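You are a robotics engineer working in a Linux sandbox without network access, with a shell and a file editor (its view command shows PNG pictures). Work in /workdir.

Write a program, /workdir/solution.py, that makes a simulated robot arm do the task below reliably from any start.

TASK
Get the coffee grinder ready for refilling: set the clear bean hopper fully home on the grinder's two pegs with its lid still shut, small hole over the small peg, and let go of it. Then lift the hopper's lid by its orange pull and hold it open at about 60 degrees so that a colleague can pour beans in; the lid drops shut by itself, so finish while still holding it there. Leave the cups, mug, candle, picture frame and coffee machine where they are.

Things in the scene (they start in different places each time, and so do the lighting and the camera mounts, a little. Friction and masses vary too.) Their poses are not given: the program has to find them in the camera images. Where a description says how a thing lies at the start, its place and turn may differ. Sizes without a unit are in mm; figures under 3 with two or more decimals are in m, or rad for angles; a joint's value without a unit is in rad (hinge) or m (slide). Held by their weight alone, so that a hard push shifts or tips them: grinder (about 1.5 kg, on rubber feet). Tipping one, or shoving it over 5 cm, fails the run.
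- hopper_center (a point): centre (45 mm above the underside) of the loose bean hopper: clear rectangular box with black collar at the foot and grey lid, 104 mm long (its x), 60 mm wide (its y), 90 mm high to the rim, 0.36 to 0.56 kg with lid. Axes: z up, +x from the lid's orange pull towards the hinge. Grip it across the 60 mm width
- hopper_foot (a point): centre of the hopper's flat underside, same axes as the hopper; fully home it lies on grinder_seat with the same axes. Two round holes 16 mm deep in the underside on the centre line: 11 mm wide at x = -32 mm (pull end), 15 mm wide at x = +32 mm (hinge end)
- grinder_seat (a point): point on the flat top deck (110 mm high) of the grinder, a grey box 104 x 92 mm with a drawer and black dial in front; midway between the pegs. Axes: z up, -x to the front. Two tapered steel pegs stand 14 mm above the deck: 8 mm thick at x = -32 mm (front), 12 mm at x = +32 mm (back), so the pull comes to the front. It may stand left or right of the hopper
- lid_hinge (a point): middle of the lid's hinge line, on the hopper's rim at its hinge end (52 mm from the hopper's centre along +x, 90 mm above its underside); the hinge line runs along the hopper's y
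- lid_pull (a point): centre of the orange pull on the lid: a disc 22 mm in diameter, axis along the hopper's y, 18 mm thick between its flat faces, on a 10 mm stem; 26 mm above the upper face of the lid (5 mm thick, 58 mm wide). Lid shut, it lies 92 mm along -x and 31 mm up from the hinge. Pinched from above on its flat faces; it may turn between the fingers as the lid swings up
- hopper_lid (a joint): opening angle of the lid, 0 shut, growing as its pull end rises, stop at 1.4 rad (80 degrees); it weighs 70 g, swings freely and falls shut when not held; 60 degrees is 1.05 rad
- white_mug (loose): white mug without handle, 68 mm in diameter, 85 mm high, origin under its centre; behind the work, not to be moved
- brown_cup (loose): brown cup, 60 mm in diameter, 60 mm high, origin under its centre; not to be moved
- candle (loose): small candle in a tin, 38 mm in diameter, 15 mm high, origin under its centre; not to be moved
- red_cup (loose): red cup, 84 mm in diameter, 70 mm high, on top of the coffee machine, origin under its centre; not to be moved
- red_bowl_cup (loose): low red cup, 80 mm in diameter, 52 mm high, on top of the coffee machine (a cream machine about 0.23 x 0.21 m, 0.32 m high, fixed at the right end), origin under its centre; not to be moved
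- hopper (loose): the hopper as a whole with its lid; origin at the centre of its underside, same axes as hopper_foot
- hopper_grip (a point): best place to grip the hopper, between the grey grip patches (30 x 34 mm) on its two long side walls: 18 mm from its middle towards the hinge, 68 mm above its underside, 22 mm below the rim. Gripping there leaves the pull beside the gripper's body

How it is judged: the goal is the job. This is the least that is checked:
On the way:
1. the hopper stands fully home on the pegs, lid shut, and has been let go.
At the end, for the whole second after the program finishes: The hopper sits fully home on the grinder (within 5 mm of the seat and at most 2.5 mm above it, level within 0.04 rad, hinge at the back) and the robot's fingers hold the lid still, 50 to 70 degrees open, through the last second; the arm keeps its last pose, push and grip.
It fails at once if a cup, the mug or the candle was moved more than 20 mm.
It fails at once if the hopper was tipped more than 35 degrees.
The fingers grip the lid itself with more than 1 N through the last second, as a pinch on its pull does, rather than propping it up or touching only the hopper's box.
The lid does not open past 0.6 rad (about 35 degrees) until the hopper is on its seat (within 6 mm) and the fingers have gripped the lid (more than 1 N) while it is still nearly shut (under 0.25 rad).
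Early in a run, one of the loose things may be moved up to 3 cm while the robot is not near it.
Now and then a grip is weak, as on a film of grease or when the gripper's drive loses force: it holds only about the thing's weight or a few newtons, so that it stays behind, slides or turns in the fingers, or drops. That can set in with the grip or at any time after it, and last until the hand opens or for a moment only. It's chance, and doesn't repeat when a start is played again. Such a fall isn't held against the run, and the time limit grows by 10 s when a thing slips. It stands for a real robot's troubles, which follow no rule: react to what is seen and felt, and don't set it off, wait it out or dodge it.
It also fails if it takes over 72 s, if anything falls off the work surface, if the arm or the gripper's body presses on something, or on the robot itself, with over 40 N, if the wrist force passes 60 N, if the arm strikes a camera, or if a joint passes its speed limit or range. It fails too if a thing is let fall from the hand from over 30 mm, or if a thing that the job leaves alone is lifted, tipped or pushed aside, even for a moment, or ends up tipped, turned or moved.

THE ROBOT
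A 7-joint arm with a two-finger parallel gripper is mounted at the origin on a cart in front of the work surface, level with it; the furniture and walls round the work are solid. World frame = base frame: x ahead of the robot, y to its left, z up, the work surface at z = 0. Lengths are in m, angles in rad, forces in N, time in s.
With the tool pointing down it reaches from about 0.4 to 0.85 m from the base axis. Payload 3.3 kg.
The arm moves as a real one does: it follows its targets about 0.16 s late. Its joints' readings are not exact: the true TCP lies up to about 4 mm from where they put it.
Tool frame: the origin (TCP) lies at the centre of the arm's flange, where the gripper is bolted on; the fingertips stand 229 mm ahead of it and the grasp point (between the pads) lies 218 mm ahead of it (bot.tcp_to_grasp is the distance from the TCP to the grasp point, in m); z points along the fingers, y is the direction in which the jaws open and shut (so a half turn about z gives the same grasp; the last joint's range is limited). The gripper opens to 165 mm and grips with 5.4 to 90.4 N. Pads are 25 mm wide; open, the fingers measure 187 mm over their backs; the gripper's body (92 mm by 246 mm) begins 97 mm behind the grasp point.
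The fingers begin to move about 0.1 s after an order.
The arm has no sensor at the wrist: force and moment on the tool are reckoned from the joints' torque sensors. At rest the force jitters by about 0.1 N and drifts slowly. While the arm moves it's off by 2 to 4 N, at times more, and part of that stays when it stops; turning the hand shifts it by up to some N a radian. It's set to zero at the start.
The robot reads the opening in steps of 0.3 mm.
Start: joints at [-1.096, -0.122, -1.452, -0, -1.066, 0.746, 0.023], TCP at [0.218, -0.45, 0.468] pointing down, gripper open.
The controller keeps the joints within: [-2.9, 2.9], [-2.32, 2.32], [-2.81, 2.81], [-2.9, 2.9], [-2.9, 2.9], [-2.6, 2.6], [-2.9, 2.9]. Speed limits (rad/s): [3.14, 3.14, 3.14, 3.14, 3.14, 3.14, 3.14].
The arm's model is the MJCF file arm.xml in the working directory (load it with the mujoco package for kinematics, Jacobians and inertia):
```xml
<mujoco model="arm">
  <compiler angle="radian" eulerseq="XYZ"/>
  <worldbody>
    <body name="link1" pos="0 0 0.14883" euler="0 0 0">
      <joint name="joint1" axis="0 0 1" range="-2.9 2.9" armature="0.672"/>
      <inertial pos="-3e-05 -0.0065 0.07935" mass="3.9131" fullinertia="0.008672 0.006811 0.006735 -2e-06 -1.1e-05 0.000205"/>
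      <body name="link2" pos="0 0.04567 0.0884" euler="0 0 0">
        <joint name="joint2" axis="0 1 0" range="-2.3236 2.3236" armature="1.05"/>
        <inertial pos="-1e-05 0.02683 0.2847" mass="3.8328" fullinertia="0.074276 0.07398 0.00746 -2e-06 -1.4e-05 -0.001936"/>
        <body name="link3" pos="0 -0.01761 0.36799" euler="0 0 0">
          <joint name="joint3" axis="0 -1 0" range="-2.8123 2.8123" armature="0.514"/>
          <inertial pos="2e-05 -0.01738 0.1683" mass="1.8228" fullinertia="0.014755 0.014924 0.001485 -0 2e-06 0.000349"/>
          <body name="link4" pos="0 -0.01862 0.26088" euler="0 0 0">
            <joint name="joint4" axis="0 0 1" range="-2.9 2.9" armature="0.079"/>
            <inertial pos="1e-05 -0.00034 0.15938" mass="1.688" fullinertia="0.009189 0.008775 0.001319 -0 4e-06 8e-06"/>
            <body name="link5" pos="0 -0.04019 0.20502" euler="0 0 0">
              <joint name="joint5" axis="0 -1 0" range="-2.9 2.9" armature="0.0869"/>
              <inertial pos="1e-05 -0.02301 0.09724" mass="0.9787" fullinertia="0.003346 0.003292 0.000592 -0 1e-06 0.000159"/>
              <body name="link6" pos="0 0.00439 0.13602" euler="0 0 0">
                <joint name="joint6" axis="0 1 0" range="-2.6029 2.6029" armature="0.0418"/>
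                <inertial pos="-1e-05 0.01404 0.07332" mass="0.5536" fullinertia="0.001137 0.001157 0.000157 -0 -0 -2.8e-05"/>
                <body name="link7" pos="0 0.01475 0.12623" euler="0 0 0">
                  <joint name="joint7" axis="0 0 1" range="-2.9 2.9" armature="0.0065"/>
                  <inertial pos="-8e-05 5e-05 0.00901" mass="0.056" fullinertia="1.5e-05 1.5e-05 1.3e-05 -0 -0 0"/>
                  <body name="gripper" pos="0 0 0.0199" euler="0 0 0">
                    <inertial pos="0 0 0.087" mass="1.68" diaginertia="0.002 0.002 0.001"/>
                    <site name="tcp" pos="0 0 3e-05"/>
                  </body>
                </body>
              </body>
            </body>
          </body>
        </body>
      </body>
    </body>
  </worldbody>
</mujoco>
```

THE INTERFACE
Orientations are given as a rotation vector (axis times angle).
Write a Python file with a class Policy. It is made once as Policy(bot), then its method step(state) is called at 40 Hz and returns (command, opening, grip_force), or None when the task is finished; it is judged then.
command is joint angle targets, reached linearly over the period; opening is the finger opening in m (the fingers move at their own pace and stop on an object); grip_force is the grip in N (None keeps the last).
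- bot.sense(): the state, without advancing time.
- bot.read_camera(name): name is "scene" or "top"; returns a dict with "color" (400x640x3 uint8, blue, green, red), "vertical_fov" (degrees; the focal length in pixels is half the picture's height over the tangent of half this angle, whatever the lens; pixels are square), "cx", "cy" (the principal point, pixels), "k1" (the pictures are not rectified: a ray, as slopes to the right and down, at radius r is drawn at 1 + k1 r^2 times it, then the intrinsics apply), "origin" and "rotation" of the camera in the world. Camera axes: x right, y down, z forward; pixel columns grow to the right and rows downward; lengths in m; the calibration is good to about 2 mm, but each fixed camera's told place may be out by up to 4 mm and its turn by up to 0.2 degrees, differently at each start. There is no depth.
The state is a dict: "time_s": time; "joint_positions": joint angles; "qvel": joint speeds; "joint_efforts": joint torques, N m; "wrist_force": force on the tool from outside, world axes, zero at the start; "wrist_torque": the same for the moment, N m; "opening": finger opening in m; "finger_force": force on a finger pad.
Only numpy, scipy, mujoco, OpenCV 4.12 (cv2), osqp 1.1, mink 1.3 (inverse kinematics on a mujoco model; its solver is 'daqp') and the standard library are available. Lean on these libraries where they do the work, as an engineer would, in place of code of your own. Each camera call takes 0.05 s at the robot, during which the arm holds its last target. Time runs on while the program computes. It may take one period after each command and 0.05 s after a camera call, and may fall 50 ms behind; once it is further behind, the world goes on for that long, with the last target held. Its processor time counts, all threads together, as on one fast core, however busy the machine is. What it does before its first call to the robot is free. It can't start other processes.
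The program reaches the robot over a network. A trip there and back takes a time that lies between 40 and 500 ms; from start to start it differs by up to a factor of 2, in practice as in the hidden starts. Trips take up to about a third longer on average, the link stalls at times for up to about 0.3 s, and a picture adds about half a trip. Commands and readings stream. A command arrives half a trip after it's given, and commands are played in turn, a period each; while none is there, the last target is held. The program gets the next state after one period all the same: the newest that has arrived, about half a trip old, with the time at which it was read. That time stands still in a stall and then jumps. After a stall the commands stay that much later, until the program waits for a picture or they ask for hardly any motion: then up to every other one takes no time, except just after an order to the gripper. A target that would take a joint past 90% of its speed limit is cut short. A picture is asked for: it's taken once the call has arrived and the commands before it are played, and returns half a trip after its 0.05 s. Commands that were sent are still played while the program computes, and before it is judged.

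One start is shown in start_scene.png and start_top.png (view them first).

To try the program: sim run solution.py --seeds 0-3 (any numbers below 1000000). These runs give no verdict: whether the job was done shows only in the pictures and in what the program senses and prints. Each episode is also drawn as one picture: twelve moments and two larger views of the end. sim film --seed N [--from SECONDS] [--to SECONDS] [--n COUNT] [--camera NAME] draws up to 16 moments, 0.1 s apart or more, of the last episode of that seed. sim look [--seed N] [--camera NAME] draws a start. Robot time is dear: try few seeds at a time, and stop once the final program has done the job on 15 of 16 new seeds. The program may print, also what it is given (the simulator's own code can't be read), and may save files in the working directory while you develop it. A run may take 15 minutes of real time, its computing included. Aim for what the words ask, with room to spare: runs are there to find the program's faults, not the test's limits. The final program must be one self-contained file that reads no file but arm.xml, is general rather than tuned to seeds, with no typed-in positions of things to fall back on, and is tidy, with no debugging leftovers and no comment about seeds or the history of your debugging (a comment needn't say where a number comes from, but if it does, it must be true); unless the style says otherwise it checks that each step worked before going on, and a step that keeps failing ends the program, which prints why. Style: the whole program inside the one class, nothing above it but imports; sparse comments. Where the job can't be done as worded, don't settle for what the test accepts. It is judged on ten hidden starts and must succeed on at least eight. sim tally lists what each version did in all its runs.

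View /workdir/start_scene.png

View /workdir/start_top.png

```bash
cd /workdir; ls -la; sim --help; sim run --help; sim look --help; sim film --help; nproc; python -V
```

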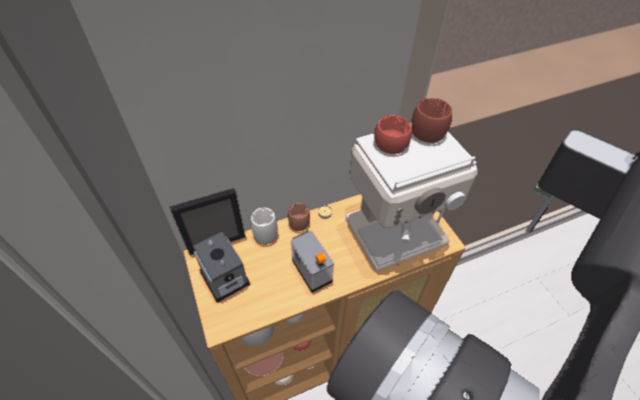

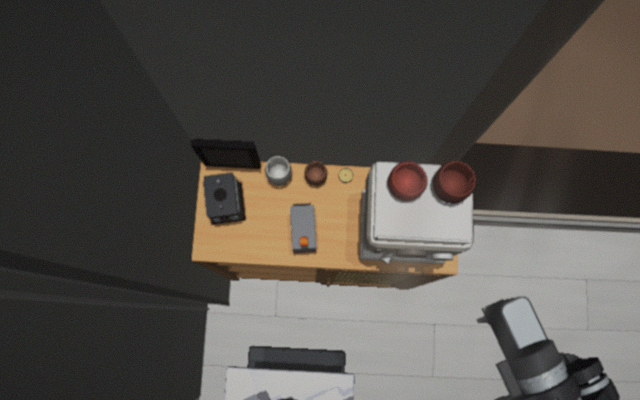

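```text
total 676
drwxr-xr-x  3 agent agent   4096 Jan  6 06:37 .
drwxr-xr-x 23 root  root    4096 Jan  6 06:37 ..
-rw-r--r--  1 agent agent   2411 Jan  1  1970 arm.xml
drwxr-xr-x  2 agent agent   4096 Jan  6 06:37 pics
-rw-r--r--  1 agent agent 258765 Jan  1  1970 start_scene.png
-rw-r--r--  1 agent agent 411129 Jan  1  1970 start_top.png
usage: sim [-h] {run,look,film,tally} ...

positional arguments:
  {run,look,film,tally}

options:
  -h, --help            show this help message and exit
usage: sim run [-h] [--seeds SEEDS] [--film] program

positional arguments:
  program

options:
  -h, --help     show this help message and exit
  --seeds SEEDS
  --film
usage: sim look [-h] [--seed SEED] [--camera CAMERA]

options:
  -h, --help       show this help message and exit
  --seed SEED
  --camera CAMERA
usage: sim film [-h] [--seed SEED] [--from START] [--to STOP] [--n N]
                [--camera CAMERA]

options:
  -h, --help       show this help message and exit
  --seed SEED
  --from START
  --to STOP
  --n N
  --camera CAMERA
4
Python 3.13.15
```

```bash
cd /workdir; mkdir -p data; cat > grab.py <<'E'
import numpy as np, pickle, time, os
class Policy:
    def __init__(s, bot):
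        s.bot=bot
        st=bot.sense()
        print(st, bot.tcp_to_grasp, [a for a in dir(bot) if not a.startswith('_')])
        d={}
        for n in ('scene','top'):
            d[n]=[bot.read_camera(n) for _ in range(3)]
            print(n,{k:v for k,v in d[n][0].items() if k!='color'}, bot.sense()['time_s'])
        i=len(os.listdir('/workdir/data'))
        pickle.dump(d,open(f'/workdir/data/g{time.time():.3f}.pkl','wb'))
    def step(s,state):
        return None
E
time sim run grab.py --seeds 0-7; ls data pics; sim look --seed 1
```

```text
seed 0: ran (2.27 s)
  peaks (forces smoothed over 0.04 s; joint_speed as a share of its limit): {'wrist_N': 0.01, 'joint_speed': 0.0}
  printed:
    {'time_s': 0.0, 'joint_positions': array([-1.09601533, -0.12012541, -1.45200039,  0.00177586, -1.06714895,
            0.74378549,  0.02330178]), 'qvel': array([-0.00053939, -0.00087798, -0.00167619, -0.00053798,  0.00130532,
            0.00344261,  0.00057926]), 'joint_efforts': array([ 1.74114893e+00, -2.26042368e+01,  3.08445406e+01, -1.17532931e+00,
            2.48545858e+00,  1.07816929e-01,  5.74511569e-03]), 'wrist_force': array([0., 0., 0.]), 'wrist_torque': array([-0.00310511, -0.0020085 , -0.00467058]), 'finger_force': 0.0, 'opening': 0.16523} 0.2177 ['Unreachable', 'read_camera', 'sense', 'tcp_to_grasp']
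    scene {'vertical_fov': 51.5914201929753, 'cx': 319.8816671828977, 'cy': 199.64944769768093, 'k1': -0.005315523417482216, 'origin': array([0.00584079, 0.19239299, 0.91708481]), 'rotation': array([-1.37587543,  2.2896087 , -0.78396362])} 0.4583
    top {'vertical_fov': 38.51859863783013, 'cx': 312.76371677993075, 'cy': 193.79068451085635, 'k1': -0.1059778529382267, 'origin': array([ 0.29233098, -0.03307106,  1.47276225]), 'rotation': array([-2.11144333,  2.11790316, -0.21797141])} 0.9333
seed 1: ran (2.29 s)
  peaks (forces smoothed over 0.04 s; joint_speed as a share of its limit): {'wrist_N': 0.01, 'joint_speed': 0.0}
  printed:
    {'time_s': 0.0, 'joint_positions': array([-1.09598491, -0.12009754, -1.45204281,  0.00174558, -1.06714036,
            0.74386594,  0.02324166]), 'qvel': array([-0.00025619, -0.00015875,  0.00201876,  0.00113744,  0.00154842,
            0.00197256,  0.00113411]), 'joint_efforts': array([ 1.74196188e+00, -2.25981877e+01,  3.08474486e+01, -1.16812853e+00,
            2.49084705e+00,  1.10140209e-01,  5.65040300e-03]), 'wrist_force': array([0., 0., 0.]), 'wrist_torque': array([ 0.00460898, -0.01054512,  0.00311988]), 'finger_force': 0.0, 'opening': 0.16523} 0.2177 ['Unreachable', 'read_camera', 'sense', 'tcp_to_grasp']
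    scene {'vertical_fov': 51.5914201929753, 'cx': 319.8816671828977, 'cy': 199.64944769768093, 'k1': -0.005315523417482216, 'origin': array([0.02114667, 0.21019363, 0.92166937]), 'rotation': array([-1.4374775 ,  2.23888074, -0.78946923])} 0.4667
    top {'vertical_fov': 38.51859863783013, 'cx': 312.76371677993075, 'cy': 193.79068451085635, 'k1': -0.1059778529382267, 'origin': array([ 0.29458076, -0.04451663,  1.46986648]), 'rotation': array([-2.11040287,  2.15018656, -0.19832867])} 0.9583
seed 2: ran (2.21 s)
  peaks (forces smoothed over 0.04 s; joint_speed as a share of its limit): {'wrist_N': 0.01, 'joint_speed': 0.0}
  printed:
    {'time_s': 0.0, 'joint_positions': array([-1.09594397, -0.1200965 , -1.45202324,  0.00177302, -1.06717345,
            0.74389034,  0.02326193]), 'qvel': array([ 0.00260456,  0.00061397,  0.00108836, -0.00194989,  0.00130935,
            0.00098438,  0.00053545]), 'joint_efforts': array([ 1.74103980e+00, -2.26037401e+01,  3.08384078e+01, -1.17539530e+00,
            2.48711580e+00,  1.08227473e-01, -7.97946259e-04]), 'wrist_force': array([0., 0., 0.]), 'wrist_torque': array([ 0.00116075,  0.00605573, -0.00329818]), 'finger_force': 0.0, 'opening': 0.16523} 0.2177 ['Unreachable', 'read_camera', 'sense', 'tcp_to_grasp']
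    scene {'vertical_fov': 51.5914201929753, 'cx': 319.8816671828977, 'cy': 199.64944769768093, 'k1': -0.005315523417482216, 'origin': array([0.00181673, 0.19048156, 0.92765991]), 'rotation': array([-1.42837863,  2.25877736, -0.79061433])} 0.4167
    top {'vertical_fov': 38.51859863783013, 'cx': 312.76371677993075, 'cy': 193.79068451085635, 'k1': -0.1059778529382267, 'origin': array([ 0.2790994 , -0.05108473,  1.49650095]), 'rotation': array([-2.08373263,  2.14592009, -0.20445191])} 0.875
seed 3: ran (2.18 s)
  peaks (forces smoothed over 0.04 s; joint_speed as a share of its limit): {'wrist_N': 0.01, 'joint_speed': 0.0}
  printed:
    {'time_s': 0.0, 'joint_positions': array([-1.09597347, -0.12010197, -1.45205362,  0.00176957, -1.06709942,
            0.74384991,  0.02327152]), 'qvel': array([ 0.00159364,  0.00099619, -0.00045445, -0.00149897,  0.00037106,
           -0.00067587,  0.00028289]), 'joint_efforts': array([ 1.74718122e+00, -2.26011569e+01,  3.08415659e+01, -1.18091966e+00,
            2.48695853e+00,  1.11738525e-01,  6.91287679e-03]), 'wrist_force': array([0., 0., 0.]), 'wrist_torque': array([-0.00306747, -0.00426434, -0.00652092]), 'finger_force': 0.0, 'opening': 0.16523} 0.2177 ['Unreachable', 'read_camera', 'sense', 'tcp_to_grasp']
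    scene {'vertical_fov': 51.5914201929753, 'cx': 319.8816671828977, 'cy': 199.64944769768093, 'k1': -0.005315523417482216, 'origin': array([0.01071894, 0.201706  , 0.93177913]), 'rotation': array([-1.47912104,  2.22959847, -0.79012189])} 0.4083
    top {'vertical_fov': 38.51859863783013, 'cx': 312.76371677993075, 'cy': 193.79068451085635, 'k1': -0.1059778529382267, 'origin': array([ 0.29458243, -0.05163536,  1.49183978]), 'rotation': array([-2.10763826,  2.13512061, -0.19280663])} 0.85
seed 4: ran (2.59 s)
  peaks (forces smoothed over 0.04 s; joint_speed as a share of its limit): {'wrist_N': 0.01, 'joint_speed': 0.0}
  printed:
    {'time_s': 0.0, 'joint_positions': array([-1.09597775, -0.12009626, -1.45203183,  0.00179395, -1.06713401,
            0.74384784,  0.02320552]), 'qvel': array([ 8.37339914e-04, -9.35929343e-04, -9.61372113e-04, -8.12312071e-05,
            1.11383748e-03,  1.14562136e-04,  2.77870790e-04]), 'joint_efforts': array([ 1.74321063e+00, -2.26086357e+01,  3.08393554e+01, -1.17428596e+00,
            2.48420672e+00,  1.16190995e-01, -2.26334085e-03]), 'wrist_force': array([0., 0., 0.]), 'wrist_torque': array([ 0.01211207, -0.00869939,  0.01300698]), 'finger_force': 0.0, 'opening': 0.16523} 0.2177 ['Unreachable', 'read_camera', 'sense', 'tcp_to_grasp']
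    scene {'vertical_fov': 51.5914201929753, 'cx': 319.8816671828977, 'cy': 199.64944769768093, 'k1': -0.005315523417482216, 'origin': array([0.01742081, 0.21312186, 0.94153484]), 'rotation': array([-1.42255967,  2.274544  , -0.7909868 ])} 0.5917
    top {'vertical_fov': 38.51859863783013, 'cx': 312.76371677993075, 'cy': 193.79068451085635, 'k1': -0.1059778529382267, 'origin': array([ 0.29636069, -0.04601953,  1.46733835]), 'rotation': array([-2.03527828,  2.18953473, -0.2202079 ])} 1.2417
seed 5: ran (2.16 s)
  peaks (forces smoothed over 0.04 s; joint_speed as a share of its limit): {'wrist_N': 0.01, 'joint_speed': 0.0}
  printed:
    {'time_s': 0.0, 'joint_positions': array([-1.09597118, -0.12012851, -1.45203974,  0.00172318, -1.06712824,
            0.74380962,  0.02319631]), 'qvel': array([ 0.00044737, -0.00179264,  0.00051667, -0.00056817,  0.00122473,
           -0.00194009, -0.00084499]), 'joint_efforts': array([ 1.74573369e+00, -2.26101049e+01,  3.08448995e+01, -1.18370402e+00,
            2.48311514e+00,  1.06725188e-01,  8.21366342e-03]), 'wrist_force': array([0., 0., 0.]), 'wrist_torque': array([-0.00102361,  0.00273988,  0.00439205]), 'finger_force': 0.0, 'opening': 0.16523} 0.2177 ['Unreachable', 'read_camera', 'sense', 'tcp_to_grasp']
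    scene {'vertical_fov': 51.5914201929753, 'cx': 319.8816671828977, 'cy': 199.64944769768093, 'k1': -0.005315523417482216, 'origin': array([0.01178915, 0.2187885 , 0.91918386]), 'rotation': array([-1.40712621,  2.2286627 , -0.82021381])} 0.3917
    top {'vertical_fov': 38.51859863783013, 'cx': 312.76371677993075, 'cy': 193.79068451085635, 'k1': -0.1059778529382267, 'origin': array([ 0.27015149, -0.04547263,  1.49675892]), 'rotation': array([-2.07199209,  2.14827671, -0.22335783])} 0.825
seed 6: ran (2.43 s)
  peaks (forces smoothed over 0.04 s; joint_speed as a share of its limit): {'wrist_N': 0.01, 'joint_speed': 0.0}
  printed:
    {'time_s': 0.0, 'joint_positions': array([-1.09601806, -0.1201335 , -1.45204084,  0.00175652, -1.06718356,
            0.74388509,  0.02324893]), 'qvel': array([ 1.52496151e-03, -1.08754105e-03, -6.90279486e-04,  6.20202633e-05,
            7.65238793e-04, -3.76058761e-06,  4.61277434e-04]), 'joint_efforts': array([ 1.74834056e+00, -2.25985012e+01,  3.08447988e+01, -1.17424416e+00,
            2.48044220e+00,  1.11328163e-01,  1.42703681e-03]), 'wrist_force': array([0., 0., 0.]), 'wrist_torque': array([0.00532863, 0.00193915, 0.00247145]), 'finger_force': 0.0, 'opening': 0.16523} 0.2177 ['Unreachable', 'read_camera', 'sense', 'tcp_to_grasp']
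    scene {'vertical_fov': 51.5914201929753, 'cx': 319.8816671828977, 'cy': 199.64944769768093, 'k1': -0.005315523417482216, 'origin': array([0.02309632, 0.2185813 , 0.94271831]), 'rotation': array([-1.38597821,  2.2783072 , -0.79168101])} 0.525
    top {'vertical_fov': 38.51859863783013, 'cx': 312.76371677993075, 'cy': 193.79068451085635, 'k1': -0.1059778529382267, 'origin': array([ 0.27881592, -0.06469553,  1.49622643]), 'rotation': array([-2.14154403,  2.09368651, -0.20235283])} 1.0833
seed 7: ran (2.33 s)
  peaks (forces smoothed over 0.04 s; joint_speed as a share of its limit): {'wrist_N': 0.01, 'joint_speed': 0.0}
  printed:
    {'time_s': 0.0, 'joint_positions': array([-1.09600692, -0.12009522, -1.45204732,  0.0017115 , -1.06713377,
            0.74381947,  0.02324733]), 'qvel': array([ 1.48495793e-03,  9.40939430e-05,  1.51705182e-03, -1.64790930e-03,
            1.08472811e-03,  1.26018088e-03, -4.47371512e-04]), 'joint_efforts': array([ 1.75356109e+00, -2.26079346e+01,  3.08347382e+01, -1.16864635e+00,
            2.48376196e+00,  1.01313527e-01,  6.18971201e-03]), 'wrist_force': array([0., 0., 0.]), 'wrist_torque': array([-0.00650452,  0.00435598,  0.01180062]), 'finger_force': 0.0, 'opening': 0.16523} 0.2177 ['Unreachable', 'read_camera', 'sense', 'tcp_to_grasp']
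    scene {'vertical_fov': 51.5914201929753, 'cx': 319.8816671828977, 'cy': 199.64944769768093, 'k1': -0.005315523417482216, 'origin': array([-0.00755438,  0.1974101 ,  0.9152966 ]), 'rotation': array([-1.39758378,  2.22705973, -0.82931858])} 0.475
    top {'vertical_fov': 38.51859863783013, 'cx': 312.76371677993075, 'cy': 193.79068451085635, 'k1': -0.1059778529382267, 'origin': array([ 0.29640354, -0.03453401,  1.46606983]), 'rotation': array([-2.12050412,  2.15059612, -0.22691502])} 0.9833
8 run
data:
g1799217484.344.pkl
g1799217484.401.pkl
g1799217484.414.pkl
g1799217490.896.pkl
g1799217491.105.pkl
g1799217491.253.pkl
g1799217491.332.pkl

pics:
picture: /workdir/pics/look_1.png

real	0m13.871s
user	0m0.020s
sys	0m0.004s
```

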